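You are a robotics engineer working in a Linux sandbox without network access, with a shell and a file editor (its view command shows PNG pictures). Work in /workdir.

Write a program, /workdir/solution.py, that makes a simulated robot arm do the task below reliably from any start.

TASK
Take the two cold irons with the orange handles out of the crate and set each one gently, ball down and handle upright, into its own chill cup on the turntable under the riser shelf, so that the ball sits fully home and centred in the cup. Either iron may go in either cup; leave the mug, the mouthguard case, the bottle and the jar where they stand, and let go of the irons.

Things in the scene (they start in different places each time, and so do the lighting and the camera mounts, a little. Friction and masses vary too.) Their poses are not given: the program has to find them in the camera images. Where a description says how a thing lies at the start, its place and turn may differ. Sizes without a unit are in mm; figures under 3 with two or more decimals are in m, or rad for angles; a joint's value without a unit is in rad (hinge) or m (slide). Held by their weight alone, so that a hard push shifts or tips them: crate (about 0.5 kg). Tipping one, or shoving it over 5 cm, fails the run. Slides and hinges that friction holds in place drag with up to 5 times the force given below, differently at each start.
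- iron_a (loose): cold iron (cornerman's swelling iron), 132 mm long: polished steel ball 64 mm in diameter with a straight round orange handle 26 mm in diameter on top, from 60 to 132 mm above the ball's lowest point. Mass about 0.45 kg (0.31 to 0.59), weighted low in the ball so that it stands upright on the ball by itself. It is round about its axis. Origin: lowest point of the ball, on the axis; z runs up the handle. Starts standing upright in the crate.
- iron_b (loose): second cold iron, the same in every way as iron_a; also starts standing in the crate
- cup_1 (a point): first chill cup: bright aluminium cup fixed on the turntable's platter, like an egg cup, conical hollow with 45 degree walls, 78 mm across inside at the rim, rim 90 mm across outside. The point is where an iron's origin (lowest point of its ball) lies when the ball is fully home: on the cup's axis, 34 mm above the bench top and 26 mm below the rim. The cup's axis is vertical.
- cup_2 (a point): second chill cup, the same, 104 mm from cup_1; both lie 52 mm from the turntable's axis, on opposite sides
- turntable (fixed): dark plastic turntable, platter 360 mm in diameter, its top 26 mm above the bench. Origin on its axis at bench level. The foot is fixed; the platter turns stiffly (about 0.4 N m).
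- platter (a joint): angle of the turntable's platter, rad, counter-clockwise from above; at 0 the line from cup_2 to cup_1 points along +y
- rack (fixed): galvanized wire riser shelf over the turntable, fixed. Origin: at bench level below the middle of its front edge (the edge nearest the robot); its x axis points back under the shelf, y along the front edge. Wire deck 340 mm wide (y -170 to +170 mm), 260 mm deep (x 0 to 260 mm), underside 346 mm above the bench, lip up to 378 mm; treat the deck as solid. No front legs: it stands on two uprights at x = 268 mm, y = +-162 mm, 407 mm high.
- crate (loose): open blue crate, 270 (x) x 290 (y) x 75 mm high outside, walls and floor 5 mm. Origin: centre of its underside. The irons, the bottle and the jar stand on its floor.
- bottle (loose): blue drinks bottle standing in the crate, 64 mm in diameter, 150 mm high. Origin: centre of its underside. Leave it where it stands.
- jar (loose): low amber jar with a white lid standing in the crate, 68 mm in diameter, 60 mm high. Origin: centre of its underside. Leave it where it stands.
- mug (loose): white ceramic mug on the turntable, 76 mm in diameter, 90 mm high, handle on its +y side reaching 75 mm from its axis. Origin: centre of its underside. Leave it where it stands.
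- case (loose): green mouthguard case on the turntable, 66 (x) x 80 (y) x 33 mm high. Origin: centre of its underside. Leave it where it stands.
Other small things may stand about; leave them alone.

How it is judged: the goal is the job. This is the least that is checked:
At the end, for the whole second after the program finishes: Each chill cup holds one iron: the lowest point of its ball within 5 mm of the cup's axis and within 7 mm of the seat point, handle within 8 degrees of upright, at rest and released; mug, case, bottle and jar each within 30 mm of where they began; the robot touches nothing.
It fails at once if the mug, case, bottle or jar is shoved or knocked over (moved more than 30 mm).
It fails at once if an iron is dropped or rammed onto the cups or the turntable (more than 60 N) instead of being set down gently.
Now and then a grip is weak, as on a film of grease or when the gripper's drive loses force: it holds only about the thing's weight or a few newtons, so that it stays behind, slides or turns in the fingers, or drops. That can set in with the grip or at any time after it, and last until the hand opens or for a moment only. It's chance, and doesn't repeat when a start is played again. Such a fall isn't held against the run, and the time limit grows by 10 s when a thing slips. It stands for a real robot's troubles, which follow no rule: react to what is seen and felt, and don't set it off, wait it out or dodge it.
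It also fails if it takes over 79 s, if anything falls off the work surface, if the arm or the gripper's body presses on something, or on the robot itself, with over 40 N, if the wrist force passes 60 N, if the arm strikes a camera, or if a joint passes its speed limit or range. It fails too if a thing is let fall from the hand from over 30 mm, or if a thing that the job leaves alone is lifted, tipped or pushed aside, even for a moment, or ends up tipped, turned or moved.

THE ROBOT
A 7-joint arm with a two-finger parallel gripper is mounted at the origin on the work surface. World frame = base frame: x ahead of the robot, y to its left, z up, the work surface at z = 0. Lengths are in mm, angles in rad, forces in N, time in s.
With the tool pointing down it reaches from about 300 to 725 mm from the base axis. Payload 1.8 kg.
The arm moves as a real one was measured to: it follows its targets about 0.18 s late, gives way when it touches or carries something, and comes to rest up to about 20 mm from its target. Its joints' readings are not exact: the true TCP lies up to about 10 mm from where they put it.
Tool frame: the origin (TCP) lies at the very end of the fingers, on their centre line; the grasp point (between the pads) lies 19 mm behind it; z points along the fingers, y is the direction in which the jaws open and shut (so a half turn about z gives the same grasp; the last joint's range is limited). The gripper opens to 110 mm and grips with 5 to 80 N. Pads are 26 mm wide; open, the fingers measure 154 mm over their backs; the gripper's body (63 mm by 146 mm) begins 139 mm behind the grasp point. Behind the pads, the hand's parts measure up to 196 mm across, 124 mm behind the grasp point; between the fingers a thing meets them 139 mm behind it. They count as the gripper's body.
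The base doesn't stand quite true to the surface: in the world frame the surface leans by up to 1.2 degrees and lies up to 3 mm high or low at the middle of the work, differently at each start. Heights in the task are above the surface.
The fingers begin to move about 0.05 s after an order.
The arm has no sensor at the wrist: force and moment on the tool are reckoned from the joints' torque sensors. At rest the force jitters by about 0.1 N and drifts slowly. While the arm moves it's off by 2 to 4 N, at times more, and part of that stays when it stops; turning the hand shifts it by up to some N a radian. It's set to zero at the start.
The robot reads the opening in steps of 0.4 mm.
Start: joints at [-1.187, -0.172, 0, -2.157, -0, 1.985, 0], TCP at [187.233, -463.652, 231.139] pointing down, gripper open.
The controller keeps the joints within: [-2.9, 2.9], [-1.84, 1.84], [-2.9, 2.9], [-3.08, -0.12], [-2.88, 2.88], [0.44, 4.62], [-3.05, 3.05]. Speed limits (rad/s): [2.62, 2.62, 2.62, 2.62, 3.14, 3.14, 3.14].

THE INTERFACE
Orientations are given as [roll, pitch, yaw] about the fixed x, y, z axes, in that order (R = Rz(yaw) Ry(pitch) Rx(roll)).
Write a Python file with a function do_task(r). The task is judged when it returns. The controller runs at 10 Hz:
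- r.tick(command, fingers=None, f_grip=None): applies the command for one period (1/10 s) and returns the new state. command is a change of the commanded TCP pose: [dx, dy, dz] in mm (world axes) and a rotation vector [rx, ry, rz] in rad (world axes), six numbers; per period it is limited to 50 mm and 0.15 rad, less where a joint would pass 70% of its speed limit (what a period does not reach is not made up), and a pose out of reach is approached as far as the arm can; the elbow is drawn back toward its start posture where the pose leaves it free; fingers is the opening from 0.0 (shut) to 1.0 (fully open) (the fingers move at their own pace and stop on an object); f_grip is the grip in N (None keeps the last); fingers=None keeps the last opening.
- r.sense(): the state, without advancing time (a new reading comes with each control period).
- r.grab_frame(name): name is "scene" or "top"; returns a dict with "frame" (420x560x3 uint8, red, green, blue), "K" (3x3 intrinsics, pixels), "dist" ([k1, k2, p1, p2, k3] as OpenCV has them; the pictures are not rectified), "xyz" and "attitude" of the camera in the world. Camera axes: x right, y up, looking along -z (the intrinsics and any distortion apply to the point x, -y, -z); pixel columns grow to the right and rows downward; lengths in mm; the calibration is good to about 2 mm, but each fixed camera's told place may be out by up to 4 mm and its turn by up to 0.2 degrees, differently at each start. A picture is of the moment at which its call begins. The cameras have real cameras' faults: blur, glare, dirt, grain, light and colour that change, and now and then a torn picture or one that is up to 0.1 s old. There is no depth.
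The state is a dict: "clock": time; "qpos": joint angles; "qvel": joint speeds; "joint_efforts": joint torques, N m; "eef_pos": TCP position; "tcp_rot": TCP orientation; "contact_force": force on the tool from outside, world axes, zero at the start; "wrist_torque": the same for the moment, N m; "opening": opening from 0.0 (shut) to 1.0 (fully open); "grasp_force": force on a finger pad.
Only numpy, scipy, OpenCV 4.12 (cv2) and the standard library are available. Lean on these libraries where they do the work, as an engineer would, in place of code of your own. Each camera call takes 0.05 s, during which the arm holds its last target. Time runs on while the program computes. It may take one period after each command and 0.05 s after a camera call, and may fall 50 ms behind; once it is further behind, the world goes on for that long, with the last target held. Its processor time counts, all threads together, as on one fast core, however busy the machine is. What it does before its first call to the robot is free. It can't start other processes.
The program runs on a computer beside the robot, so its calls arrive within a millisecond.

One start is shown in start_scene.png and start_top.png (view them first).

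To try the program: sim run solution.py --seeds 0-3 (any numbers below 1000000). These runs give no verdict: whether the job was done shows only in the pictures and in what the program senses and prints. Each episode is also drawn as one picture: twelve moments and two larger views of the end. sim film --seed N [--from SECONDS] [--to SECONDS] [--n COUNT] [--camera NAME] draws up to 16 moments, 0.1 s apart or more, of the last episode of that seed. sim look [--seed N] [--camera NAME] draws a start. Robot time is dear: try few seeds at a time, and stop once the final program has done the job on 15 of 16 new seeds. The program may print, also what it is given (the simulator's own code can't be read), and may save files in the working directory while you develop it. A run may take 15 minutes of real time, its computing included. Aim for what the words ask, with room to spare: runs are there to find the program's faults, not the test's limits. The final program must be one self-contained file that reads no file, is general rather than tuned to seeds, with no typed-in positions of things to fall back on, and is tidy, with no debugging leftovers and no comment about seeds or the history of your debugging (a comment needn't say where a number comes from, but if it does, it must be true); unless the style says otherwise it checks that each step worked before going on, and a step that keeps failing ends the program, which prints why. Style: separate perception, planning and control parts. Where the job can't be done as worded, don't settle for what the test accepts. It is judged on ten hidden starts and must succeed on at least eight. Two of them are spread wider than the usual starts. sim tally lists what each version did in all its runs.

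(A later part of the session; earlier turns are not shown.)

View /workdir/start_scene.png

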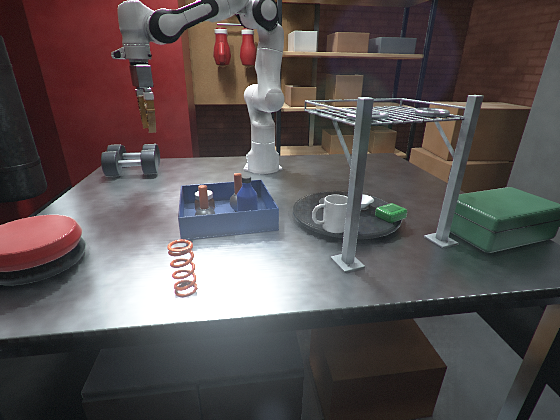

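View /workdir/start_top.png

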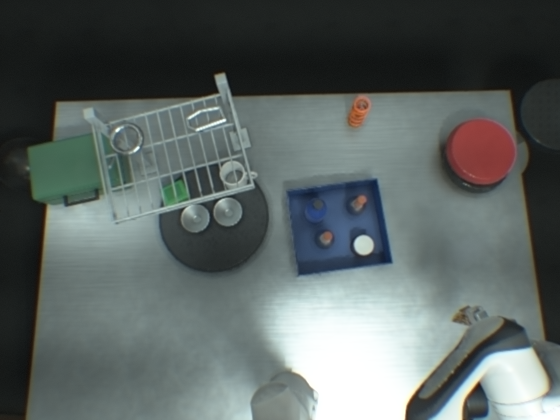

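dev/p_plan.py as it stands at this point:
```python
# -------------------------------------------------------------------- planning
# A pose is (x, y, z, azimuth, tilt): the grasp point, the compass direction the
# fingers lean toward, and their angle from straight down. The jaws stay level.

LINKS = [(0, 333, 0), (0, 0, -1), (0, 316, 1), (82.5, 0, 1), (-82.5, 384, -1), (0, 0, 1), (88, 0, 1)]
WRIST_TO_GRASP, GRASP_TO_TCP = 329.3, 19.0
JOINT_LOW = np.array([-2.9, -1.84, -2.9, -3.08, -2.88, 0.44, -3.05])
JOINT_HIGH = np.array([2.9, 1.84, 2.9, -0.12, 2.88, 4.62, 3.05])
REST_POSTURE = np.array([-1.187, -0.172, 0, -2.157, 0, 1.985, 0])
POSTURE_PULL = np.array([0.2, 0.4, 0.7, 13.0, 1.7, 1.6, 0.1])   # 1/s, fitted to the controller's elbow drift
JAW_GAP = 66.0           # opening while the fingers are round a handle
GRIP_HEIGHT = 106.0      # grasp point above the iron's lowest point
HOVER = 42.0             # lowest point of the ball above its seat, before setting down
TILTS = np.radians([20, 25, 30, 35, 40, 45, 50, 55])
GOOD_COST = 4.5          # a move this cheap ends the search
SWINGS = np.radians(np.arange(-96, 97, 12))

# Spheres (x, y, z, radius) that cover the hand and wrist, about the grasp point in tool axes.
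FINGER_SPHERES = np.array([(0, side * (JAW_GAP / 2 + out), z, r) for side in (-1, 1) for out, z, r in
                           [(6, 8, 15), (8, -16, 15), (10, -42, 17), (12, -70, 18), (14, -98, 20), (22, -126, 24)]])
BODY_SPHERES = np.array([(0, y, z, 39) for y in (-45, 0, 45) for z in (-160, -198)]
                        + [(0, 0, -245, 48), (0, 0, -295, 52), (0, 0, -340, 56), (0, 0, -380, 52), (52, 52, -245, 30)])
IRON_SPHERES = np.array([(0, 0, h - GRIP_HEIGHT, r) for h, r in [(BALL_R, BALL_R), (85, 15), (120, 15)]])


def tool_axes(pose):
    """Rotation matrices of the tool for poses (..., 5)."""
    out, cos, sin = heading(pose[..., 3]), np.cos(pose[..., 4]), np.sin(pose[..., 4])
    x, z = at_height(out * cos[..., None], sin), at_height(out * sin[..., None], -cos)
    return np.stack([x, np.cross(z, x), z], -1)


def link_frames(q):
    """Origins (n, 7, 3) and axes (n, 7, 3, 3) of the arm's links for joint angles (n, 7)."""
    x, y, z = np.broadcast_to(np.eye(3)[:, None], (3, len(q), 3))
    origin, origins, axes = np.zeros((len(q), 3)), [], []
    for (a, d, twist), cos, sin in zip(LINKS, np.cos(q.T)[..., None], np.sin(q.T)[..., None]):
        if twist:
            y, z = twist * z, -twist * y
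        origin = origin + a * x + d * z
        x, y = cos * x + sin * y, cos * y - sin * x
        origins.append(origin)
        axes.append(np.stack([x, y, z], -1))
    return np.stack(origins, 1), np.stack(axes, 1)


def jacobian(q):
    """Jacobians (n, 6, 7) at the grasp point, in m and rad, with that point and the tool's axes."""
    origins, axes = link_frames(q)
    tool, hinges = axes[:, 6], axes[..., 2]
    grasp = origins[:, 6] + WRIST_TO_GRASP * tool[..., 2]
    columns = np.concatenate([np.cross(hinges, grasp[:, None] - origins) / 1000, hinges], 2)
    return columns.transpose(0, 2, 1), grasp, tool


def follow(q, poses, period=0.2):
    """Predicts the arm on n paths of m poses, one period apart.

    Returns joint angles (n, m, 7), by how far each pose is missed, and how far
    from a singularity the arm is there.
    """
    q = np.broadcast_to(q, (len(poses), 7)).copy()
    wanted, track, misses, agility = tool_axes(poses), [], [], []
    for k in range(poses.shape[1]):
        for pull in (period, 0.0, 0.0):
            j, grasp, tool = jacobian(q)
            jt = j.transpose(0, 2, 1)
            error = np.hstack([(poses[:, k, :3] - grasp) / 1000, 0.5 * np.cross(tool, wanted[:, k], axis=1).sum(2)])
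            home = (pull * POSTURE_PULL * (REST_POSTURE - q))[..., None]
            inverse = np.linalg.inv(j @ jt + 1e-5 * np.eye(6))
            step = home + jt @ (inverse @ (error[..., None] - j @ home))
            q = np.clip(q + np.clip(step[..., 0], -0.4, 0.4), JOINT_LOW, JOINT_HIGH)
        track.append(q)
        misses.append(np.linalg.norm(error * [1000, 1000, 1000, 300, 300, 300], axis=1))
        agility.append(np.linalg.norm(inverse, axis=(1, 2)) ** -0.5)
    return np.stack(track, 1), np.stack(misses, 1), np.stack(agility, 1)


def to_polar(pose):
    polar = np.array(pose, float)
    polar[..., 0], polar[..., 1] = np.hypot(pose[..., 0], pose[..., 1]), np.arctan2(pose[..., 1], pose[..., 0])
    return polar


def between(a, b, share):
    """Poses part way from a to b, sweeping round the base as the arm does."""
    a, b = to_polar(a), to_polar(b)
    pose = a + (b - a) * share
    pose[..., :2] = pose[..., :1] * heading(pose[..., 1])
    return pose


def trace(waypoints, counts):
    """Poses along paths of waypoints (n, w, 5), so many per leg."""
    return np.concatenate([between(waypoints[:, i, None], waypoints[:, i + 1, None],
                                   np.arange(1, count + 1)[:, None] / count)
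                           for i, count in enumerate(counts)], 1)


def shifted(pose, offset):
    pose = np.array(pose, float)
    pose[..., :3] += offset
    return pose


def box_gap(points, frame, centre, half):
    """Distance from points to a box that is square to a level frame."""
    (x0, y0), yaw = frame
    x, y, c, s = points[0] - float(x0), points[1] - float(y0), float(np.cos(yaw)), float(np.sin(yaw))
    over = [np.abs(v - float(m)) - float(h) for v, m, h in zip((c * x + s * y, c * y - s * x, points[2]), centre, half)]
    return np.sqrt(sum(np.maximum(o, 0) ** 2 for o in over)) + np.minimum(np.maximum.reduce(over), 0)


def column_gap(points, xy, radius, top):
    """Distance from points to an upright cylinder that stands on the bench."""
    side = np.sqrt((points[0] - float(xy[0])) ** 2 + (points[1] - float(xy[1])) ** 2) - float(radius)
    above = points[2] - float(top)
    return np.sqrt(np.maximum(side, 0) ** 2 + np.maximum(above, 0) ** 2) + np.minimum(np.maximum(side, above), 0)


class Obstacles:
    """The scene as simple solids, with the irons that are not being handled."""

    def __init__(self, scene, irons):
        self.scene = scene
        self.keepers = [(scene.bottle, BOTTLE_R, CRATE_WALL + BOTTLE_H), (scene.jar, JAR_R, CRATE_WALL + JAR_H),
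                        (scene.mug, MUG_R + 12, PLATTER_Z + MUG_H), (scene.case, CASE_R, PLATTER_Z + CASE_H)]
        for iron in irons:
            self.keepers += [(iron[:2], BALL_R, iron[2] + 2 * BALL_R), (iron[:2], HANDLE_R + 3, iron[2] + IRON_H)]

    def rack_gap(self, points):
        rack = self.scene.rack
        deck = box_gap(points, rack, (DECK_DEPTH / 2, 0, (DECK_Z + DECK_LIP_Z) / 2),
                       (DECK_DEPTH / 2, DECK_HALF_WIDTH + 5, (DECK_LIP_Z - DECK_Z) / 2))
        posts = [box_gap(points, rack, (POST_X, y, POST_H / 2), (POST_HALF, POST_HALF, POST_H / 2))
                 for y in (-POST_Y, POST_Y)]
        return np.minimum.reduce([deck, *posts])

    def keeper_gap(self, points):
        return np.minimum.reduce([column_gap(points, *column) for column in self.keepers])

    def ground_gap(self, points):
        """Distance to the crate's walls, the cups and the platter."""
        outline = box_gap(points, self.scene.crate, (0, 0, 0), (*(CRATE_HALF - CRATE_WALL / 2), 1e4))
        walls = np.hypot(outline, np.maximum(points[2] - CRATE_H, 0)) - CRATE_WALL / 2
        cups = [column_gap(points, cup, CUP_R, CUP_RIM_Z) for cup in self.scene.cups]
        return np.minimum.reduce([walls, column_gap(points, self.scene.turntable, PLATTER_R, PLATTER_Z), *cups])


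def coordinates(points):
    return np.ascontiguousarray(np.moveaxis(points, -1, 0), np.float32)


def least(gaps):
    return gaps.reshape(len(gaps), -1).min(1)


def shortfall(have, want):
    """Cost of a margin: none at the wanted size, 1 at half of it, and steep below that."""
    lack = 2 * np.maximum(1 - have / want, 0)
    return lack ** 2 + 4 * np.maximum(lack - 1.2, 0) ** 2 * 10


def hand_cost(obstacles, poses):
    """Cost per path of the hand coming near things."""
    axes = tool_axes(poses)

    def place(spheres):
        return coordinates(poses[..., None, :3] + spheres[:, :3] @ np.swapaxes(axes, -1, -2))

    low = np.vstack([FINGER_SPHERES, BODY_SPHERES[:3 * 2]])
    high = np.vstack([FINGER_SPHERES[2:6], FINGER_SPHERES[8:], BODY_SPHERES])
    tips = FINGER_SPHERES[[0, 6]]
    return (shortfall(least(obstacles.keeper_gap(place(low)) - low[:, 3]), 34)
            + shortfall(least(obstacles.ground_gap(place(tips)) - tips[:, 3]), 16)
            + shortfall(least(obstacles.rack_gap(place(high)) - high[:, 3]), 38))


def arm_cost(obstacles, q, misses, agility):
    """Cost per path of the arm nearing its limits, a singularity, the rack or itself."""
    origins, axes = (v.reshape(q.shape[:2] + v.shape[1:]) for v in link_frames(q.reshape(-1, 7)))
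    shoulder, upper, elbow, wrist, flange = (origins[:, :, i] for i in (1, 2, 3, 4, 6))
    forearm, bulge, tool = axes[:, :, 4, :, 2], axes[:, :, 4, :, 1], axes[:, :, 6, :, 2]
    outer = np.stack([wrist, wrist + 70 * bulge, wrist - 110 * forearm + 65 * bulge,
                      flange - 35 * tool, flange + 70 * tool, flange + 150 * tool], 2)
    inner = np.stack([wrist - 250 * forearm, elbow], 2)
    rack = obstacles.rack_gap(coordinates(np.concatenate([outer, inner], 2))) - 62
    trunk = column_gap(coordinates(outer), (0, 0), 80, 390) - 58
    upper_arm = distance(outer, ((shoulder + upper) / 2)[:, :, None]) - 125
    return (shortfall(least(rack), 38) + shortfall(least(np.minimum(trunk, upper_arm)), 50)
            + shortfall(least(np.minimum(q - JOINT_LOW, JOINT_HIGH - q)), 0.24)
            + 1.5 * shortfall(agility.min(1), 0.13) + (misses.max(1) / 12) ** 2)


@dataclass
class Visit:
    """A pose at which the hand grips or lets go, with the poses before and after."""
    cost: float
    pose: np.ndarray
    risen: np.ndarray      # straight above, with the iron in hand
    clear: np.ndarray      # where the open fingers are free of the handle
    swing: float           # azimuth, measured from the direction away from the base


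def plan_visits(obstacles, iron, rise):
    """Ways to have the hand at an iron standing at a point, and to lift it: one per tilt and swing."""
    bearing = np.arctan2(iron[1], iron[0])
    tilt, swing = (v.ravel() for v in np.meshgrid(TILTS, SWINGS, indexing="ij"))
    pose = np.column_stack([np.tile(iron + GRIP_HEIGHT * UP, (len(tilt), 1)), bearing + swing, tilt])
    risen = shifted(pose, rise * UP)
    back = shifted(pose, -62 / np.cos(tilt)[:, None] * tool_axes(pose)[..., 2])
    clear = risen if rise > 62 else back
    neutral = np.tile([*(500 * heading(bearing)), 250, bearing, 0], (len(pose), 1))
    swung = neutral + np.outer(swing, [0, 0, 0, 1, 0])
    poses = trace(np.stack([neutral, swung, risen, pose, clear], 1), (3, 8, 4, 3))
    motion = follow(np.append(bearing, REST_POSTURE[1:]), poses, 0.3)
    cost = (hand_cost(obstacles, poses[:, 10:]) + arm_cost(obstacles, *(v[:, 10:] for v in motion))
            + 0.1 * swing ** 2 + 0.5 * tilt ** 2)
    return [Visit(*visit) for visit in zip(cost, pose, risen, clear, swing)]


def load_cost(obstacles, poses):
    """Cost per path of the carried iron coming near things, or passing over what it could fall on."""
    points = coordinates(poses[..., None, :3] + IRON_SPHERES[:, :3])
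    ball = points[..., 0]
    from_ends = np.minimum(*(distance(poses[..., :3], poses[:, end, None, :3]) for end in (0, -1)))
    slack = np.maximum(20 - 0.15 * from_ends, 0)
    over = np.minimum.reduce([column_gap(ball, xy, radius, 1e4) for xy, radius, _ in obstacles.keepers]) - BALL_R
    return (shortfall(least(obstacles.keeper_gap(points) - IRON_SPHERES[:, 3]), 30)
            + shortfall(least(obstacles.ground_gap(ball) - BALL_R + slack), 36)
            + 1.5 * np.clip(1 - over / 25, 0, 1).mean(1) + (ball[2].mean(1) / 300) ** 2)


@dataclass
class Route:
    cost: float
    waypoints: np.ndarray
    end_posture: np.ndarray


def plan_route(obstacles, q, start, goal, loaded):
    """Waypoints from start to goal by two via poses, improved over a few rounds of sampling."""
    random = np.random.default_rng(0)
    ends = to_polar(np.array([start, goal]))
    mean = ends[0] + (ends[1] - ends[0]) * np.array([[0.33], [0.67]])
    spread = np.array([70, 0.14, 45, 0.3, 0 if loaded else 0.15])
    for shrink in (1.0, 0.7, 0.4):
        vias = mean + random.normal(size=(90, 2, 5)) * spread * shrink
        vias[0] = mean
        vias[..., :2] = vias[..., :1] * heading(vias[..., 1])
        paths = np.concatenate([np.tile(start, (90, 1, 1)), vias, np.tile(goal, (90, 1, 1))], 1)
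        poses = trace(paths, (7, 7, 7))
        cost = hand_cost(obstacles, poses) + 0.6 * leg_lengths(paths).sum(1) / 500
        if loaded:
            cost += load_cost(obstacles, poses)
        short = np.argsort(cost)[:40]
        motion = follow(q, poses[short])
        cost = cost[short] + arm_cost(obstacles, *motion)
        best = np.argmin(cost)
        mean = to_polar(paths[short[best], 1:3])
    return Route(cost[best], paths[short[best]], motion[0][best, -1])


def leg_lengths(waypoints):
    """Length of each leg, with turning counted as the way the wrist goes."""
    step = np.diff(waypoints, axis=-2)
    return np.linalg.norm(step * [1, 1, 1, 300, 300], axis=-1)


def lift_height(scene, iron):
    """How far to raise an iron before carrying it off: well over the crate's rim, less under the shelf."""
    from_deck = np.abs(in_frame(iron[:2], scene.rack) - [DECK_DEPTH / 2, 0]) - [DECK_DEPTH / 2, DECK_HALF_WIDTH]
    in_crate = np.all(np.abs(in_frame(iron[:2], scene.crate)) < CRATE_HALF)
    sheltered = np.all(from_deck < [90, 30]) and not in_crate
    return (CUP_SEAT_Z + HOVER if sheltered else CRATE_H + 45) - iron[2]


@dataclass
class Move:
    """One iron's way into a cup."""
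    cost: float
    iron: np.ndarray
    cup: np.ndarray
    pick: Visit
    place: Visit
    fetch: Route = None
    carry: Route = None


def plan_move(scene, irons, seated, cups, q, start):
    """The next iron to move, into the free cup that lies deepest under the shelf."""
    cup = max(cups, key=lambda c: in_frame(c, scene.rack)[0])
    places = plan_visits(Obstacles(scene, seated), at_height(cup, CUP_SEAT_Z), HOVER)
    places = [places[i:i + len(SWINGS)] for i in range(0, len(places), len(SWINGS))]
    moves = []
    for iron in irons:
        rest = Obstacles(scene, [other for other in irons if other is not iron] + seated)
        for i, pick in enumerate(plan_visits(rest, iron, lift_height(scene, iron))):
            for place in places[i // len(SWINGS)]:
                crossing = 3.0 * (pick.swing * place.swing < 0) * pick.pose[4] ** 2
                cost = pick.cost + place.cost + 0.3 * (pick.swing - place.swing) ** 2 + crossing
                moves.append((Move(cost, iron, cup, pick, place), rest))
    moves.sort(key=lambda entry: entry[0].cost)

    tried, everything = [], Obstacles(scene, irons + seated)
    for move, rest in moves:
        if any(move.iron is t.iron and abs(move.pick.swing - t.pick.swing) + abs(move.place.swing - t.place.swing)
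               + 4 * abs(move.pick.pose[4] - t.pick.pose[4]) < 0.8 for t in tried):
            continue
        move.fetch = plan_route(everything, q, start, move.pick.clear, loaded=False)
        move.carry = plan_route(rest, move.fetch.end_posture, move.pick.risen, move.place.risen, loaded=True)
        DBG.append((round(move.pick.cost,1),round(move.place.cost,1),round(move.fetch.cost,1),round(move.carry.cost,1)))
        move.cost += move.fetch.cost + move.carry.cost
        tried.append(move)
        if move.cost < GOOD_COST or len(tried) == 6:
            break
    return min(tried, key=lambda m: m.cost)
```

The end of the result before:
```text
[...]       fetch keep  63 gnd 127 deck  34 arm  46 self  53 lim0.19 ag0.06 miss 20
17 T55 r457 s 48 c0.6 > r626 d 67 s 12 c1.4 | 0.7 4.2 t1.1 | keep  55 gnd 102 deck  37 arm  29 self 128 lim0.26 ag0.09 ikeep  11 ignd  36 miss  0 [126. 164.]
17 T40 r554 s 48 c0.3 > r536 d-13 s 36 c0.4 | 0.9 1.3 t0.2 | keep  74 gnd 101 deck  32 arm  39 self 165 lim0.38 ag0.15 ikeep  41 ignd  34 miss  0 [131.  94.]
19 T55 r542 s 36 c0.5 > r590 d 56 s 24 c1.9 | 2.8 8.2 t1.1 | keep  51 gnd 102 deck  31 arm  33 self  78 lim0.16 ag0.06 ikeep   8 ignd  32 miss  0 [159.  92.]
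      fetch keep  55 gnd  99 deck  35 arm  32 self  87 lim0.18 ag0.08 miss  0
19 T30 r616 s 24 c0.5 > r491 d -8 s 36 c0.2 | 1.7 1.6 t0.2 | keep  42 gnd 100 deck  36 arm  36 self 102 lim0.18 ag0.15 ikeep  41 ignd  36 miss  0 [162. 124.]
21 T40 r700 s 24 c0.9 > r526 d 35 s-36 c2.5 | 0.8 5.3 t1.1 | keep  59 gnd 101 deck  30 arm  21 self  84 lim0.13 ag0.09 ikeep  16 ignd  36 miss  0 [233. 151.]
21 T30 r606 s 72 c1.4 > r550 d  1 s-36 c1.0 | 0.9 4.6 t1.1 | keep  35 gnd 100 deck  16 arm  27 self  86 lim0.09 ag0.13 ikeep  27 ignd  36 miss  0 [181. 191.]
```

```bash
cd /workdir/dev; python3 - <<'E'
s=open('p_plan.py').read()
s=s.replace("- IRON_SPHERES[:, 3]), 30)","- IRON_SPHERES[:, 3] + slack[..., None]), 36)")
s=s.replace("        DBG.append((round(move.pick.cost,1),round(move.place.cost,1),round(move.fetch.cost,1),round(move.carry.cost,1)))\n","")
s=s.replace("move.pick.risen, move.place.risen, loaded=True)","move.pick.risen, standoff(scene, move.place), loaded=True)")
s=s.replace('''@dataclass
class Move:''','''def standoff(scene, place):
    """Where the carry ends: above the cup, a little toward the open side and away from the mug."""
    away = place.pose[:2] - scene.mug
    offset = 14 * away / np.linalg.norm(away) - 10 * heading(scene.rack[1])
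    return shifted(place.risen, at_height(offset, 0.0))


@dataclass
class Move:''')
s=s.replace("for shrink in (1.0, 0.7, 0.4):","for shrink in (1.0, 0.8, 0.5, 0.3):")
open('p_plan.py','w').write(s)
E
cat > p_ctl.py <<'E'
# --------------------------------------------------------------------- control

PERIOD = 0.1
FULL_OPENING = 110.0
GRIP_FORCE = 60.0


class Slip(Exception):
    """The iron is not, or no longer, properly in the hand."""


class Arm:
    """Steers the grasp point along poses, working off the arm's steady errors as it goes."""

    def __init__(self, robot):
        self.robot = robot
        self.state = robot.sense()
        point, axes = self.measured()
        self.pose = np.array([*point, np.arctan2(axes[1, 0], axes[0, 0]), 0.0])
        self.recent = [self.pose] * 3
        self.jaws, self.holding = FULL_OPENING, False

    def measured(self):
        axes = Rotation.from_euler("xyz", self.state["tcp_rot"]).as_matrix()
        return self.state["eef_pos"] - GRASP_TO_TCP * axes[:, 2], axes

    @property
    def force(self):
        return np.asarray(self.state["contact_force"], float)

    @property
    def opening(self):
        return self.state["opening"] * FULL_OPENING

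    @staticmethod
    def _twist(point, axes, pose):
        """The TCP command that takes the tool from a grasp point and axes to a pose."""
        goal = tool_axes(pose)
        return np.append(pose[:3] - point + GRASP_TO_TCP * (goal[:, 2] - axes[:, 2]),
                         Rotation.from_matrix(goal @ axes.T).as_rotvec())

    def error(self):
        """What is lacking to the pose that the lagging arm should have reached by now."""
        return self._twist(*self.measured(), (self.recent[-2] + self.recent[-3]) / 2)

    def step(self, pose, gain=0.0):
        command = self._twist(self.pose[:3], tool_axes(self.pose), pose) + gain * self.error()
        self.state = self.robot.tick(command, fingers=self.jaws / FULL_OPENING, f_grip=GRIP_FORCE)
        self.pose = pose
        self.recent = self.recent[1:] + [pose]
        if self.holding and self.opening < 2 * HANDLE_R - 6:
            raise Slip("the iron left the fingers")

    def wait(self, ticks):
        for _ in range(ticks):
            self.step(self.pose)

    def settle(self, ticks=12):
        for tick in range(ticks):
            self.step(self.pose, 0.25)
            error = self.error()
            if tick >= 2 and np.linalg.norm(error[:3]) < 1.5 and np.linalg.norm(error[3:]) < 0.012:
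                break

    def travel(self, waypoints, speed=260.0):
        """Follows the waypoints with rounded corners, slower where the joints would have to hurry."""
        waypoints = np.array([self.pose, *waypoints])
        counts = np.maximum(leg_lengths(waypoints) / 4, 1).astype(int)
        poses = np.vstack([self.pose, trace(waypoints[None], counts)[0]])
        pad = min(12, len(poses) - 1)
        padded = np.pad(poses, ((pad, pad), (0, 0)), "reflect", reflect_type="odd")
        poses = ndimage.uniform_filter1d(padded, pad // 2 * 2 + 1, axis=0)[pad:-pad]
        marks = np.append(0, np.cumsum(leg_lengths(poses) + 1e-6))

        def pose_at(mark):
            return np.array([np.interp(mark, marks, column) for column in poses.T])

        done, pace = 0.0, 0.0
        while done < marks[-1]:
            left = marks[-1] - done
            pace = min(speed, pace + 50, 25 + np.sqrt(330 * left))
            ahead = pose_at(done + pace * PERIOD)
            twist = self._twist(self.pose[:3], tool_axes(self.pose), ahead) / [1000, 1000, 1000, 1, 1, 1]
            rates = np.linalg.pinv(jacobian(np.array([self.state["qpos"]]))[0][0]) @ twist / PERIOD
            pace /= max(1.0, np.abs(rates).max() / 1.1)
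            done += max(pace, 20) * PERIOD
            self.step(pose_at(done), 0.12)
            if np.linalg.norm(self.force) > 25:
                raise Failure("the arm ran into something")

    def set_jaws(self, gap):
        self.jaws, self.holding = gap, False
        for tick in range(20):
            before = self.opening
            self.step(self.pose)
            if tick >= 2 and abs(self.opening - before) < 0.5:
                break

    def look(self, frames=3):
        views = [View([self.robot.grab_frame(name) for _ in range(frames)]) for name in ("top", "scene")]
        self.state = self.robot.sense()
        return views

E
cat > e1.py <<'E'
import pickle
def do_task(r):
    LOG=[];FR=[];tag=['']
    class W:
        def tick(s,c,**k):
            st=r.tick(c,**k);LOG.append((tag[0],np.array(c),arm.pose.copy(),st));return st
        def sense(s): return r.sense()
        def grab_frame(s,n):
            f=r.grab_frame(n);FR.append((tag[0],n,f,r.sense()));return f
    arm=Arm(W());MV=[]
    try:
        scene,irons=survey(*arm.look(5));cups=list(scene.cups);seated=[]
        while irons:
            m=plan_move(scene,irons,seated,cups,arm.state['qpos'],arm.pose);MV.append(m);k=str(len(seated))
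            tag[0]='fetch'+k;arm.jaws=JAW_GAP;arm.travel(m.fetch.waypoints[1:]);arm.settle(4)
            tag[0]='down'+k;arm.travel([m.pick.pose],120);arm.settle();arm.look(1)
            tag[0]='close'+k;arm.set_jaws(0);arm.holding=True
            tag[0]='lift'+k;arm.travel([m.pick.risen],150)
            tag[0]='carry'+k;arm.travel(m.carry.waypoints[1:],220);arm.settle();tag[0]='look'+k;arm.look()
            tag[0]='hover'+k;arm.travel([shifted(m.place.pose,22*UP)],60);arm.settle(5)
            tag[0]='seat'+k
            arm.step(shifted(arm.pose,-2*UP));arm.step(shifted(arm.pose,-2*UP));base=arm.force
            for i in range(35):
                f=arm.force-base
                d=np.append(np.clip(.25*f[:2],-2,2)*(f[2]>3),np.clip(.3*(f[2]-10),-2,1))
                arm.step(shifted(arm.pose,d))
            tag[0]='open'+k;arm.set_jaws(JAW_GAP)
            tag[0]='back'+k;arm.travel([m.place.clear],120);arm.look()
            irons=[i for i in irons if i is not m.iron];cups=[c for c in cups if c is not m.cup];seated.append(at_height(m.cup,34.))
        b=np.arctan2(*scene.turntable[::-1]);b-=np.sign(b)*1.0
        tag[0]='park';arm.travel(plan_route(Obstacles(scene,seated),arm.state['qpos'],arm.pose,np.array([*(450*heading(b)),260,b,0]),False).waypoints[1:]);arm.look()
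    finally:
        pickle.dump((LOG,FR,[(m.iron,m.cup,m.pick.pose,m.place.pose) for m in MV],scene.__dict__),open('/workdir/dev/L_%d_%d.pkl'%tuple(abs(FR[0][2]['xyz'][:2]*10)),'wb'));print('TAG L_%d_%d'%tuple(abs(FR[0][2]['xyz'][:2]*10)))
E
cat > go.sh <<'E'
#!/bin/bash
cd /workdir/dev; sim run $1 --seeds $2 > log; cat log; python3 - <<'P'
import re,os
t=open('/workdir/dev/log').read()
for blk in re.split(r'(?m)^(?=seed \d+:)',t):
    m=re.match(r'seed (\d+):.*?TAG (\S+)',blk,re.S)
    if m: os.rename(f'/workdir/dev/{m[2]}.pkl',f'/workdir/dev/log{m[1]}.pkl')
P
E
chmod +x go.sh; cat p_head.py p_perc.py p_plan.py p_ctl.py e1.py > exp.py; ./go.sh exp.py 2-3
cat > show.py <<'E'
import sys,pickle,re
exec(open('p_head.py').read()+open('p_plan.py').read())
np.set_printoptions(precision=1,suppress=True,linewidth=250,floatmode='fixed')
LOG,FR,MV,sc=pickle.load(open(f'log{sys.argv[1]}.pkl','rb'))[:4]
for i,(t,c,p,s) in enumerate(LOG[:-1]):
    if re.match(sys.argv[2],t) or t!=LOG[i+1][0]:
        p=LOG[i+1][2];R=Rotation.from_euler('xyz',s['tcp_rot']).as_matrix();g=s['eef_pos']-19*R[:,2]
        print('%.1f'%s['clock'],t,'g',g,'err',g-p[:3],np.degrees(Rotation.from_matrix(R@tool_axes(p).T).as_rotvec()),'F',s['contact_force'],'M',np.round(s['wrist_torque']*10,1),'o %.1f %.0f'%(s['opening']*110,s['grasp_force']))
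for m in MV: print(m)
E
python3 show.py 2 'close0|seat|open0|hover0|down0'
```

```text
seed 2: ran (42.05 s, 1.25 s of it while the program computed)
  peaks (forces smoothed over 0.04 s; joint_speed as a share of its limit): {'wrist_N': 7.25, 'joint_speed': 0.47}
  printed:
    TAG L_3145_297
seed 3: ran (44.31 s, 1.21 s of it while the program computed)
  peaks (forces smoothed over 0.04 s; joint_speed as a share of its limit): {'wrist_N': 9.2, 'joint_speed': 0.34}
  printed:
    TAG L_3232_236
seed 2 drawn, picture: /workdir/dev/pics/film_29_2.png
seed 3 drawn, picture: /workdir/dev/pics/film_29_3.png
2 run
4.5 fetch0 g [ 488.7 -118.6  229.7] err [ 1.5 -0.2  3.7] [-1.8 -0.8  0.2] F [1.2 1.2 0.6] M [16.5  9.1 -0.9] o 65.9 0
4.6 down0 g [ 488.8 -120.4  231.0] err [ 1.6 -2.0 10.0] [-2.0 -0.8  0.1] F [0.4 1.7 1.9] M [16.0  9.6 -1.1] o 65.9 0
4.7 down0 g [ 488.6 -121.5  230.4] err [ 1.3 -3.1 19.4] [-2.0 -0.8 -0.0] F [0.4 0.3 2.3] M [15.6  9.0 -0.3] o 65.9 0
4.8 down0 g [ 487.8 -122.2  226.9] err [ 0.5 -3.8 27.9] [-1.8 -0.6 -0.2] F [1.1 0.5 1.3] M [15.7  8.3 -0.1] o 65.9 0
4.9 down0 g [ 486.7 -122.6  219.3] err [-0.5 -4.2 32.3] [-1.5 -0.3 -0.6] F [ 1.1 -0.5  2.2] M [15.8  9.4 -0.1] o 65.9 0
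5.0 down0 g [ 487.6 -121.7  207.9] err [ 0.4 -3.3 32.9] [-1.2 -0.1 -0.7] F [0.3 0.4 1.2] M [16.0  8.7 -0.1] o 65.9 0
5.1 down0 g [ 488.9 -120.5  194.1] err [ 1.6 -2.1 31.1] [-1.0 -0.0 -0.6] F [0.6 0.2 0.7] M [16.3  8.3  0.3] o 65.9 0
5.2 down0 g [ 489.6 -119.8  179.4] err [ 2.3 -1.4 28.4] [-0.7  0.0 -0.6] F [-0.1  0.2  0.8] M [16.4  8.5  0.2] o 65.9 0
5.3 down0 g [ 489.7 -119.5  165.0] err [ 2.5 -1.1 26.0] [-0.5  0.1 -0.5] F [-0.5  0.4  0.9] M [16.4  8.4 -0.3] o 65.9 0
5.4 down0 g [ 489.7 -119.3  151.0] err [ 2.5 -0.8 24.0] [-0.4  0.1 -0.4] F [-1.0  0.2  0.4] M [16.0  8.1 -0.1] o 65.9 0
5.5 down0 g [ 489.6 -118.6  137.1] err [ 2.3 -0.1 19.6] [-0.1  0.1 -0.3] F [-0.5  0.2  0.8] M [16.3  8.8  0.3] o 65.9 0
5.6 down0 g [ 489.1 -117.6  123.6] err [ 1.8  0.8 11.8] [ 0.2  0.3 -0.3] F [-0.9  0.7  0.4] M [16.7  8.4 -0.2] o 65.9 0
5.7 down0 g [ 488.1 -117.1  112.8] err [0.9 1.3 0.9] [ 0.5  0.4 -0.3] F [-0.1 -0.4  0.2] M [17.1  9.4  0.4] o 65.9 0
5.8 down0 g [ 487.3 -117.5  107.0] err [ 0.1  0.9 -4.8] [ 0.7  0.5 -0.3] F [-0.1  0.1  1.3] M [16.9 10.1  0.1] o 65.9 0
5.9 down0 g [ 487.3 -118.1  106.0] err [ 0.1  0.4 -5.8] [ 0.7  0.5 -0.3] F [-0.1 -0.5  2.0] M [15.7  9.0  0.2] o 65.9 0
6.0 down0 g [ 487.5 -117.8  105.9] err [ 0.3  0.6 -5.9] [ 0.6  0.4 -0.3] F [-0.5 -0.1  1.9] M [15.8  9.1  0.2] o 65.9 0
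6.1 down0 g [ 487.7 -117.5  105.9] err [ 0.4  0.9 -5.9] [ 0.6  0.4 -0.2] F [-0.4  0.4  1.4] M [16.0  9.1 -0.3] o 65.9 0
6.2 down0 g [ 487.8 -117.6  106.0] err [ 0.5  0.9 -5.8] [ 0.5  0.4 -0.1] F [-0.3  0.5  1.4] M [16.1  9.1 -0.2] o 65.9 0
6.3 down0 g [ 487.8 -117.8  106.2] err [ 0.6  0.6 -5.6] [ 0.3  0.3 -0.1] F [0.1 0.0 1.0] M [16.2  9.1  0.4] o 65.9 0
6.4 down0 g [ 488.0 -118.6  107.0] err [ 0.8 -0.2 -4.8] [ 0.2  0.3 -0.1] F [ 0.2 -0.2  0.5] M [16.6  8.4  0.4] o 65.9 0
6.5 down0 g [ 488.4 -119.5  108.4] err [ 1.1 -1.1 -3.4] [ 0.0  0.2 -0.1] F [-1.0 -0.0 -0.2] M [16.2  7.9  0.1] o 65.9 0
6.6 down0 g [ 489.0 -119.9  110.1] err [ 1.8 -1.5 -1.7] [-0.1  0.0 -0.0] F [-0.8 -0.1 -0.0] M [16.1  7.9 -0.1] o 65.9 0
6.7 down0 g [ 489.7 -119.8  111.8] err [ 2.5 -1.4 -0.0] [-0.2 -0.1  0.1] F [-0.7  0.1 -0.3] M [16.1  7.6 -0.0] o 65.9 0
6.8 down0 g [ 490.1 -119.5  113.1] err [ 2.9 -1.0  1.2] [-0.2 -0.2  0.2] F [ 0.4 -0.3 -0.4] M [16.3  7.7  0.4] o 65.9 0
7.0 close0 g [ 489.8 -118.7  114.0] err [ 2.5 -0.3  2.2] [-0.3 -0.4  0.3] F [0.1 0.3 0.1] M [16.2  8.3 -0.0] o 56.8 0
7.1 close0 g [ 489.7 -118.4  114.1] err [ 2.5 -0.0  2.3] [-0.2 -0.4  0.3] F [ 3.7  1.5 -1.0] M [26.4 -4.5 14.5] o 23.1 59
7.2 close0 g [ 489.4 -118.7  114.2] err [ 2.1 -0.3  2.4] [-0.3 -0.5  0.4] F [-0.7  1.3  0.3] M [21.1  9.9  0.8] o 22.8 59
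8.2 lift0 g [ 482.4 -118.3  208.9] err [ -4.9   0.1 -17.1] [ 0.7 -0.7 -0.2] F [-0.6  0.0 -5.0] M [27.0 13.8 -0.1] o 22.8 59
11.6 carry0 g [591.4 140.1 180.9] err [ 2.0 -1.2 -1.1] [-0.4 -0.2 -0.0] F [-0.4  0.3 -5.3] M [19.4 24.7 -0.1] o 22.8 59
12.0 hover0 g [590.6 142.2 180.4] err [-2.0  3.0  1.7] [-0.1 -0.1 -0.1] F [ 0.6 -0.1 -4.1] M [19.0 25.4  0.9] o 22.8 59
12.1 hover0 g [590.4 142.1 180.1] err [-6.0  5.4  5.3] [-0.0 -0.1 -0.1] F [ 0.6 -0.2 -4.5] M [19.4 25.6  1.1] o 22.8 59
12.2 hover0 g [591.3 141.2 179.4] err [-8.9  7.0  8.5] [ 0.1 -0.2  0.0] F [-0.0  1.1 -4.2] M [19.2 25.7  0.1] o 22.8 59
12.3 hover0 g [594.0 138.7 177.5] err [-10.0   7.0  10.5] [ 0.2 -0.2  0.1] F [-0.1  0.7 -3.9] M [18.8 24.8  0.4] o 22.8 59
12.4 hover0 g [597.0 135.0 173.3] err [-10.7   5.8  10.3] [ 0.4 -0.1  0.1] F [-0.7  0.7 -3.7] M [18.5 25.2 -0.1] o 22.8 59
12.5 hover0 g [599.9 130.5 167.8] err [-8.9  2.0  5.8] [0.4 0.0 0.0] F [-0.4  0.4 -5.6] M [19.4 24.4  0.1] o 22.8 59
12.6 hover0 g [602.2 126.2 162.8] err [-6.6 -2.3  0.8] [ 0.3  0.2 -0.1] F [-0.5 -0.1 -5.7] M [19.1 24.5 -0.2] o 22.8 59
12.7 hover0 g [604.5 124.0 160.8] err [-4.3 -4.5 -1.2] [ 0.2  0.1 -0.1] F [-0.6 -0.1 -3.8] M [18.8 23.9  0.9] o 22.8 59
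12.8 hover0 g [605.8 123.5 160.2] err [-2.9 -5.0 -1.8] [ 0.0  0.0 -0.2] F [-0.7  0.4 -4.5] M [18.5 24.2 -0.5] o 22.8 59
12.9 hover0 g [606.6 124.4 159.9] err [-2.1 -4.1 -2.1] [-0.1  0.0 -0.2] F [-1.2  0.1 -4.6] M [19.1 25.1 -0.3] o 22.8 59
13.0 hover0 g [607.3 126.1 159.8] err [-1.5 -2.4 -2.2] [-0.2 -0.0 -0.1] F [-1.0 -0.1 -4.9] M [19.5 25.2  0.2] o 22.8 59
13.1 seat0 g [608.0 127.7 160.2] err [-0.8 -0.8  0.2] [-0.2 -0.1 -0.0] F [-0.2 -0.1 -5.2] M [19.8 24.6  0.7] o 22.8 59
13.2 seat0 g [608.5 128.7 160.3] err [-0.3  0.2  2.3] [-0.2 -0.1  0.0] F [-1.0 -0.3 -4.6] M [19.3 24.5  0.7] o 22.8 59
13.3 seat0 g [608.6 129.1 159.2] err [-0.1  0.6  3.2] [-0.2 -0.0 -0.0] F [-0.8  0.1 -4.3] M [19.2 25.2  0.1] o 22.8 59
13.4 seat0 g [608.8 129.2 157.5] err [-0.0  0.7  3.5] [-0.2 -0.0 -0.0] F [-0.9 -0.6 -4.3] M [19.4 25.2  0.5] o 22.8 59
13.5 seat0 g [609.0 129.2 155.6] err [0.2 0.7 3.6] [-0.2 -0.0 -0.0] F [-1.3 -0.2 -4.2] M [19.3 25.1 -0.0] o 22.8 59
13.6 seat0 g [609.7 129.6 154.3] err [0.9 1.1 4.3] [-0.2 -0.1  0.0] F [-0.7  0.2 -3.8] M [18.8 22.4  1.3] o 22.8 59
13.7 seat0 g [610.4 129.9 153.3] err [1.6 1.4 5.3] [-0.2 -0.2  0.1] F [ 0.9  1.1 -3.6] M [18.0 20.9  1.8] o 22.8 59
13.8 seat0 g [611.2 130.4 152.3] err [2.4 1.8 6.3] [-0.2 -0.4  0.1] F [ 1.1  0.9 -3.8] M [18.3 19.5  2.1] o 22.8 59
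13.9 seat0 g [611.9 130.9 151.4] err [3.1 2.4 7.4] [-0.2 -0.5  0.2] F [ 1.3  0.8 -3.1] M [18.0 18.9  2.9] o 22.8 59
14.0 seat0 g [612.7 131.4 150.4] err [3.9 2.9 8.4] [-0.2 -0.6  0.2] F [ 1.1  1.3 -3.4] M [17.7 17.5  2.9] o 22.8 59
14.1 seat0 g [613.5 131.9 149.5] err [4.7 3.4 9.5] [-0.2 -0.7  0.3] F [ 0.0  1.3 -1.3] M [14.8 15.6  1.9] o 22.8 59
14.2 seat0 g [614.1 131.8 149.4] err [ 5.1  2.9 11.4] [-0.4 -0.8  0.3] F [-1.0  1.5  0.9] M [13.0 17.5  0.2] o 22.8 59
14.3 seat0 g [614.4 132.0 149.3] err [ 5.4  2.7 12.7] [-0.5 -0.9  0.3] F [-2.5  1.6  2.3] M [10.3 16.6 -2.0] o 22.8 59
14.4 seat0 g [614.7 132.1 149.3] err [ 6.0  2.3 13.6] [-0.7 -0.9  0.3] F [-3.2  1.7  3.9] M [ 8.5 16.6 -3.1] o 22.8 59
14.5 seat0 g [614.9 132.2 149.3] err [ 6.8  1.9 14.0] [-0.8 -1.0  0.3] F [-3.7  1.7  4.6] M [ 7.3 16.2 -3.4] o 22.8 59
14.6 seat0 g [615.1 132.3 149.2] err [ 7.7  1.4 14.3] [-0.9 -1.0  0.2] F [-4.1  2.1  5.2] M [ 6.7 16.1 -4.2] o 22.8 59
14.7 seat0 g [615.3 132.3 149.2] err [ 8.7  0.9 14.3] [-0.9 -1.0  0.2] F [-4.1  1.9  5.6] M [ 5.9 16.3 -4.6] o 22.8 59
14.8 seat0 g [615.4 132.3 149.2] err [ 9.6  0.3 14.3] [-1.0 -1.0  0.2] F [-4.4  2.0  5.5] M [ 5.9 16.0 -4.8] o 22.8 59
14.9 seat0 g [615.5 132.3 149.2] err [10.5 -0.3 14.2] [-1.0 -1.0  0.2] F [-4.4  1.9  5.5] M [ 5.7 15.6 -4.7] o 22.8 59
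15.0 seat0 g [615.4 132.5 149.2] err [11.3 -0.6 14.2] [-1.0 -1.0  0.2] F [-4.4  1.5  5.3] M [ 4.9 16.4 -6.0] o 22.8 59
15.1 seat0 g [615.4 132.7 149.3] err [12.1 -0.9 14.3] [-1.0 -1.0  0.2] F [-4.6  1.4  4.7] M [ 4.9 17.2 -6.8] o 22.8 59
15.2 seat0 g [615.3 132.9 149.3] err [13.0 -1.1 14.5] [-1.1 -1.0  0.2] F [-4.8  0.9  4.6] M [ 4.4 18.0 -7.5] o 22.8 59
15.3 seat0 g [615.3 133.1 149.3] err [13.9 -1.2 14.8] [-1.1 -1.1  0.2] F [-4.6  0.6  4.1] M [ 4.4 18.4 -7.9] o 22.8 59
15.4 seat0 g [615.1 133.3 149.3] err [14.7 -1.2 15.2] [-1.2 -1.1  0.2] F [-4.0  0.6  4.5] M [ 3.4 17.9 -8.0] o 22.8 59
15.5 seat0 g [615.0 133.5 149.2] err [15.3 -1.3 15.4] [-1.3 -1.1  0.2] F [-3.9  0.4  5.8] M [ 1.8 16.9 -8.1] o 22.8 59
15.6 seat0 g [614.8 133.7 149.2] err [15.8 -1.3 15.3] [-1.3 -1.2  0.2] F [-4.0  0.5  5.9] M [ 1.3 15.7 -8.2] o 22.8 59
15.7 seat0 g [614.7 133.8 149.2] err [16.4 -1.3 15.1] [-1.4 -1.2  0.2] F [-3.5  0.1  5.9] M [ 0.5 15.0 -8.1] o 22.8 59
15.8 seat0 g [614.5 134.0 149.1] err [16.9 -1.2 14.9] [-1.5 -1.3  0.2] F [-3.6 -0.0  6.2] M [-0.4 13.5 -8.3] o 22.8 59
15.9 seat0 g [614.4 134.2 149.1] err [17.4 -1.1 14.7] [-1.5 -1.3  0.2] F [-3.4  0.2  6.4] M [-1.3 12.7 -8.6] o 22.8 59
16.0 seat0 g [614.3 134.3 149.1] err [18.0 -1.1 14.4] [-1.6 -1.3  0.2] F [-3.3  0.1  6.7] M [-1.8 12.3 -8.5] o 22.8 59
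16.1 seat0 g [614.1 134.4 149.1] err [18.3 -1.1 14.0] [-1.6 -1.3  0.2] F [-3.0 -0.0  6.3] M [-0.8 12.2 -7.7] o 22.8 59
16.2 seat0 g [613.8 134.5 149.1] err [18.5 -1.0 13.7] [-1.6 -1.4  0.2] F [-1.8 -0.2  5.6] M [-0.0 11.5 -6.3] o 22.8 59
16.3 seat0 g [613.5 134.6 149.1] err [18.4 -1.0 13.7] [-1.6 -1.4  0.1] F [-0.9 -0.6  4.6] M [ 1.2 11.0 -5.1] o 22.8 60
16.4 seat0 g [613.3 134.6 149.1] err [18.3 -0.9 14.0] [-1.6 -1.4  0.1] F [-0.8 -0.5  4.4] M [ 1.5 10.6 -4.8] o 22.8 60
16.5 seat0 g [613.3 134.6 149.1] err [18.2 -0.8 14.3] [-1.6 -1.4  0.1] F [-0.5 -0.4  4.3] M [ 2.1 10.7 -4.4] o 22.8 60
16.6 seat0 g [613.3 134.6 149.1] err [18.1 -0.8 14.6] [-1.6 -1.4  0.1] F [-0.5 -0.2  4.3] M [ 2.1 10.4 -4.2] o 22.8 60
16.7 seat0 g [613.3 134.6 149.1] err [17.9 -0.9 15.0] [-1.6 -1.4  0.1] F [-0.5 -0.3  3.9] M [ 2.6 10.7 -4.0] o 22.8 60
16.8 open0 g [613.1 134.6 148.9] err [17.8 -0.9 14.8] [-1.5 -1.4  0.0] F [0.1 0.5 0.6] M [11.1 15.0 -0.0] o 31.9 0
16.9 open0 g [612.2 135.4 148.2] err [16.8 -0.1 14.1] [-1.4 -1.4  0.0] F [-0.3  0.2  0.7] M [11.3 15.1  0.0] o 59.9 0
17.0 open0 g [611.3 136.2 147.7] err [16.0  0.8 13.6] [-1.3 -1.4  0.1] F [0.1 0.1 0.3] M [11.6 15.2  0.3] o 65.2 0
17.1 open0 g [610.9 136.7 147.5] err [15.5  1.3 13.3] [-1.3 -1.4  0.1] F [-0.1  0.2  0.2] M [11.7 14.8  0.3] o 65.9 0
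17.2 open0 g [610.8 136.8 147.4] err [15.4  1.3 13.3] [-1.3 -1.4  0.0] F [-0.3  0.1 -0.0] M [11.7 14.7  0.1] o 65.9 0
18.1 back0 g [565.3 172.0 204.6] err [16.2 -0.0  2.6] [-1.2 -2.4  0.7] F [-0.4  1.0  1.5] M [10.5 15.4 -0.5] o 65.9 0
22.1 fetch1 g [ 593.3 -150.0  223.9] err [ 6.5 -1.5 -2.1] [-0.7  0.2  0.3] F [-0.2  0.3  0.1] M [-5.0 12.8 -0.1] o 65.9 0
24.5 down1 g [ 593.6 -150.3  111.0] err [ 6.8 -1.8  1.7] [ 0.1 -0.6 -0.2] F [-1.0  0.3 -0.2] M [-4.7 12.9 -0.6] o 65.9 0
24.9 close1 g [ 593.8 -149.8  112.8] err [ 6.9 -1.3  3.5] [ 0.2 -0.8 -0.2] F [-0.5 -0.5  1.3] M [-5.7 13.6 -0.2] o 22.8 60
25.9 lift1 g [ 589.5 -151.9  213.7] err [  2.7  -3.4 -12.3] [-0.9 -0.5 -0.1] F [ 0.6  0.5 -3.3] M [-7.4 20.4  0.8] o 22.8 60
30.2 carry1 g [602.1 249.6 180.9] err [ 0.5  1.5 -1.1] [0.0 0.1 0.2] F [-0.3  0.9 -4.3] M [ 6.4 21.2 -0.2] o 22.8 60
31.6 hover1 g [615.9 230.2 160.3] err [-0.1 -2.1 -1.7] [ 0.2 -0.5 -0.2] F [ 0.6  1.3 -4.2] M [ 6.6 18.0  0.3] o 22.8 60
31.7 seat1 g [615.7 231.5 160.1] err [-0.3 -0.8  0.1] [ 0.3 -0.4 -0.1] F [ 0.3  1.1 -3.4] M [ 6.5 19.0  0.3] o 22.8 60
31.8 seat1 g [615.6 232.5 159.5] err [-0.4  0.2  1.5] [ 0.3 -0.4 -0.1] F [ 0.7  1.4 -3.3] M [ 6.5 16.6  0.6] o 22.8 60
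31.9 seat1 g [616.0 233.1 159.0] err [-0.0  0.8  3.0] [ 0.3 -0.3 -0.0] F [ 0.5  1.5 -2.5] M [ 6.2 15.1  0.6] o 22.8 60
32.0 seat1 g [616.7 233.4 158.2] err [0.7 1.1 4.2] [ 0.3 -0.4 -0.0] F [ 0.1  1.7 -2.5] M [ 6.3 14.0  0.1] o 22.8 60
32.1 seat1 g [617.5 233.6 157.3] err [1.5 1.4 5.3] [ 0.4 -0.4  0.0] F [ 0.5  0.9 -2.6] M [ 6.4 12.6  0.6] o 22.8 60
32.2 seat1 g [618.3 233.9 156.4] err [2.3 1.6 6.4] [ 0.5 -0.5  0.1] F [ 0.7  1.1 -1.7] M [ 5.7 11.5  0.4] o 22.8 60
32.3 seat1 g [619.0 234.2 155.4] err [3.0 1.9 7.4] [ 0.6 -0.6  0.2] F [ 1.4  0.8 -1.7] M [ 5.6 10.3  1.0] o 22.8 60
32.4 seat1 g [619.8 234.5 154.5] err [3.8 2.2 8.5] [ 0.7 -0.7  0.3] F [ 0.5  0.5 -1.0] M [5.1 8.8 0.5] o 22.8 60
32.5 seat1 g [620.6 234.7 153.6] err [4.6 2.5 9.6] [ 0.7 -0.8  0.3] F [ 0.4  0.5 -0.1] M [4.4 8.0 0.3] o 22.8 60
32.6 seat1 g [621.3 235.0 152.8] err [ 5.4  2.9 10.8] [ 0.8 -0.9  0.4] F [ 0.2 -0.2 -0.0] M [4.1 6.4 0.2] o 22.8 60
32.7 seat1 g [622.1 235.1 151.9] err [ 6.3  3.5 11.9] [ 0.9 -1.0  0.4] F [1.0 0.5 0.7] M [3.2 5.5 0.2] o 22.8 60
32.8 seat1 g [622.8 235.1 151.1] err [ 7.0  3.6 13.0] [ 1.0 -1.0  0.5] F [1.4 0.3 0.6] M [2.7 4.6 0.2] o 22.8 60
32.9 seat1 g [623.6 235.0 150.5] err [ 7.6  3.8 14.1] [ 1.1 -1.1  0.5] F [1.1 0.3 2.3] M [ 1.1  4.0 -0.5] o 22.8 60
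33.0 seat1 g [624.4 234.8 150.2] err [ 8.3  3.9 15.2] [ 1.1 -1.2  0.5] F [-1.8  0.1  6.1] M [-1.1  7.0 -2.0] o 22.8 60
33.1 seat1 g [624.6 234.9 150.2] err [ 9.1  4.3 15.3] [ 1.1 -1.2  0.5] F [-2.8 -0.4  7.5] M [-3.3  7.5 -3.3] o 22.8 60
33.2 seat1 g [624.6 234.8 150.2] err [10.0  4.7 15.1] [ 1.1 -1.2  0.5] F [-2.9 -0.3  7.3] M [-2.9  7.7 -3.0] o 22.8 60
33.3 seat1 g [624.6 234.8 150.2] err [10.9  5.1 14.9] [ 1.1 -1.2  0.5] F [-2.9 -0.3  7.4] M [-3.2  7.7 -3.1] o 22.8 60
33.4 seat1 g [624.6 234.8 150.2] err [11.8  5.6 14.7] [ 1.1 -1.2  0.5] F [-2.8 -0.3  7.4] M [-2.9  7.6 -3.0] o 22.8 60
33.5 seat1 g [624.6 234.8 150.2] err [12.7  6.0 14.5] [ 1.1 -1.2  0.5] F [-2.9 -0.3  7.5] M [-3.0  7.6 -3.1] o 22.8 60
33.6 seat1 g [624.6 234.8 150.2] err [13.6  6.4 14.3] [ 1.1 -1.2  0.5] F [-2.8 -0.4  7.4] M [-2.8  7.7 -3.1] o 22.8 60
33.7 seat1 g [624.6 234.8 150.2] err [14.5  6.8 14.1] [ 1.1 -1.2  0.5] F [-2.9 -0.4  7.5] M [-3.1  7.7 -3.1] o 22.8 60
33.8 seat1 g [624.6 234.8 150.2] err [15.4  7.3 13.9] [ 1.1 -1.2  0.5] F [-2.8 -0.2  7.6] M [-3.3  7.8 -3.3] o 22.8 60
33.9 seat1 g [624.6 234.9 150.2] err [16.3  7.8 13.7] [ 1.1 -1.2  0.5] F [-2.6 -0.6  6.2] M [-2.9  8.8 -3.3] o 22.8 60
34.0 seat1 g [624.3 234.9 150.3] err [16.8  8.3 13.9] [ 1.1 -1.2  0.5] F [-0.9 -0.5  4.9] M [-0.7  7.0 -1.4] o 22.8 60
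34.1 seat1 g [623.9 234.9 150.3] err [16.9  8.7 14.4] [ 1.1 -1.2  0.6] F [ 0.5 -0.2  3.8] M [ 0.5  5.2 -0.4] o 22.8 60
34.2 seat1 g [623.8 234.9 150.3] err [16.8  9.1 15.3] [ 1.1 -1.3  0.6] F [ 0.1 -0.0  3.9] M [ 1.0  4.5 -0.4] o 22.8 60
34.3 seat1 g [623.9 234.8 150.2] err [17.0  9.3 16.1] [ 1.2 -1.4  0.6] F [-0.1  0.1  4.8] M [ 0.5  5.0 -0.6] o 22.8 60
34.4 seat1 g [623.9 234.7 150.2] err [17.3  9.6 16.7] [ 1.2 -1.4  0.6] F [-0.6  0.1  5.6] M [ 0.7  5.7 -0.5] o 22.8 60
34.5 seat1 g [623.9 234.7 150.2] err [17.6  9.8 17.0] [ 1.2 -1.5  0.7] F [-0.9  0.0  6.0] M [ 0.4  5.8 -0.9] o 22.8 60
34.6 seat1 g [624.0 234.7 150.2] err [18.0 10.2 17.2] [ 1.2 -1.5  0.7] F [-1.3  0.1  6.6] M [-0.3  5.6 -1.2] o 22.8 60
34.7 seat1 g [623.9 234.7 150.1] err [18.5 10.5 17.2] [ 1.2 -1.6  0.7] F [-1.1  0.2  6.6] M [ 0.2  5.7 -1.2] o 22.8 60
34.8 seat1 g [623.8 234.7 150.1] err [18.8 10.8 17.3] [ 1.2 -1.6  0.7] F [-0.9  0.2  6.1] M [ 1.1  5.0 -0.8] o 22.8 60
34.9 seat1 g [623.6 234.7 150.2] err [19.0 11.1 17.5] [ 1.2 -1.6  0.8] F [-0.7 -0.2  5.7] M [1.6 4.3 0.1] o 22.8 60
35.0 seat1 g [623.4 234.7 150.2] err [19.2 11.4 17.8] [ 1.2 -1.7  0.8] F [-0.7  0.3  5.4] M [ 2.2  3.8 -0.1] o 22.8 60
35.1 seat1 g [623.3 234.6 150.2] err [19.5 11.7 18.2] [ 1.2 -1.8  0.8] F [-0.6  0.4  5.4] M [2.3 3.5 0.2] o 22.8 60
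35.2 seat1 g [623.3 234.6 150.1] err [19.7 11.9 18.6] [ 1.3 -1.8  0.9] F [-0.4  0.5  5.9] M [2.3 3.3 0.3] o 22.8 60
35.3 seat1 g [623.2 234.6 150.1] err [20.0 12.1 18.8] [ 1.3 -1.9  0.9] F [-0.2  0.6  6.0] M [2.4 3.2 0.6] o 22.8 60
35.8 open1 g [614.2 227.3 139.3] err [11.0  4.7  8.0] [ 0.7 -0.8  0.6] F [1.4 1.3 0.4] M [ 3.3 14.0  0.6] o 65.9 0
36.6 back1 g [586.4 246.2 198.7] err [12.2  2.5 -3.3] [ 0.2 -1.4  0.9] F [-0.7 -0.0 -0.2] M [ 4.7 12.9  0.1] o 65.9 0
(array([ 487.2, -118.4,    5.8]), array([608.8, 128.5]), array([ 487.2, -118.4,  111.8,   -1.1,    0.9]), array([608.8, 128.5, 140.0,  -0.6,   0.9]))
(array([ 586.8, -148.5,    3.3]), array([616.0, 232.3]), array([ 586.8, -148.5,  109.3,    0.4,    0.6]), array([616.0, 232.3, 140.0,  -0.3,   0.6]))
```

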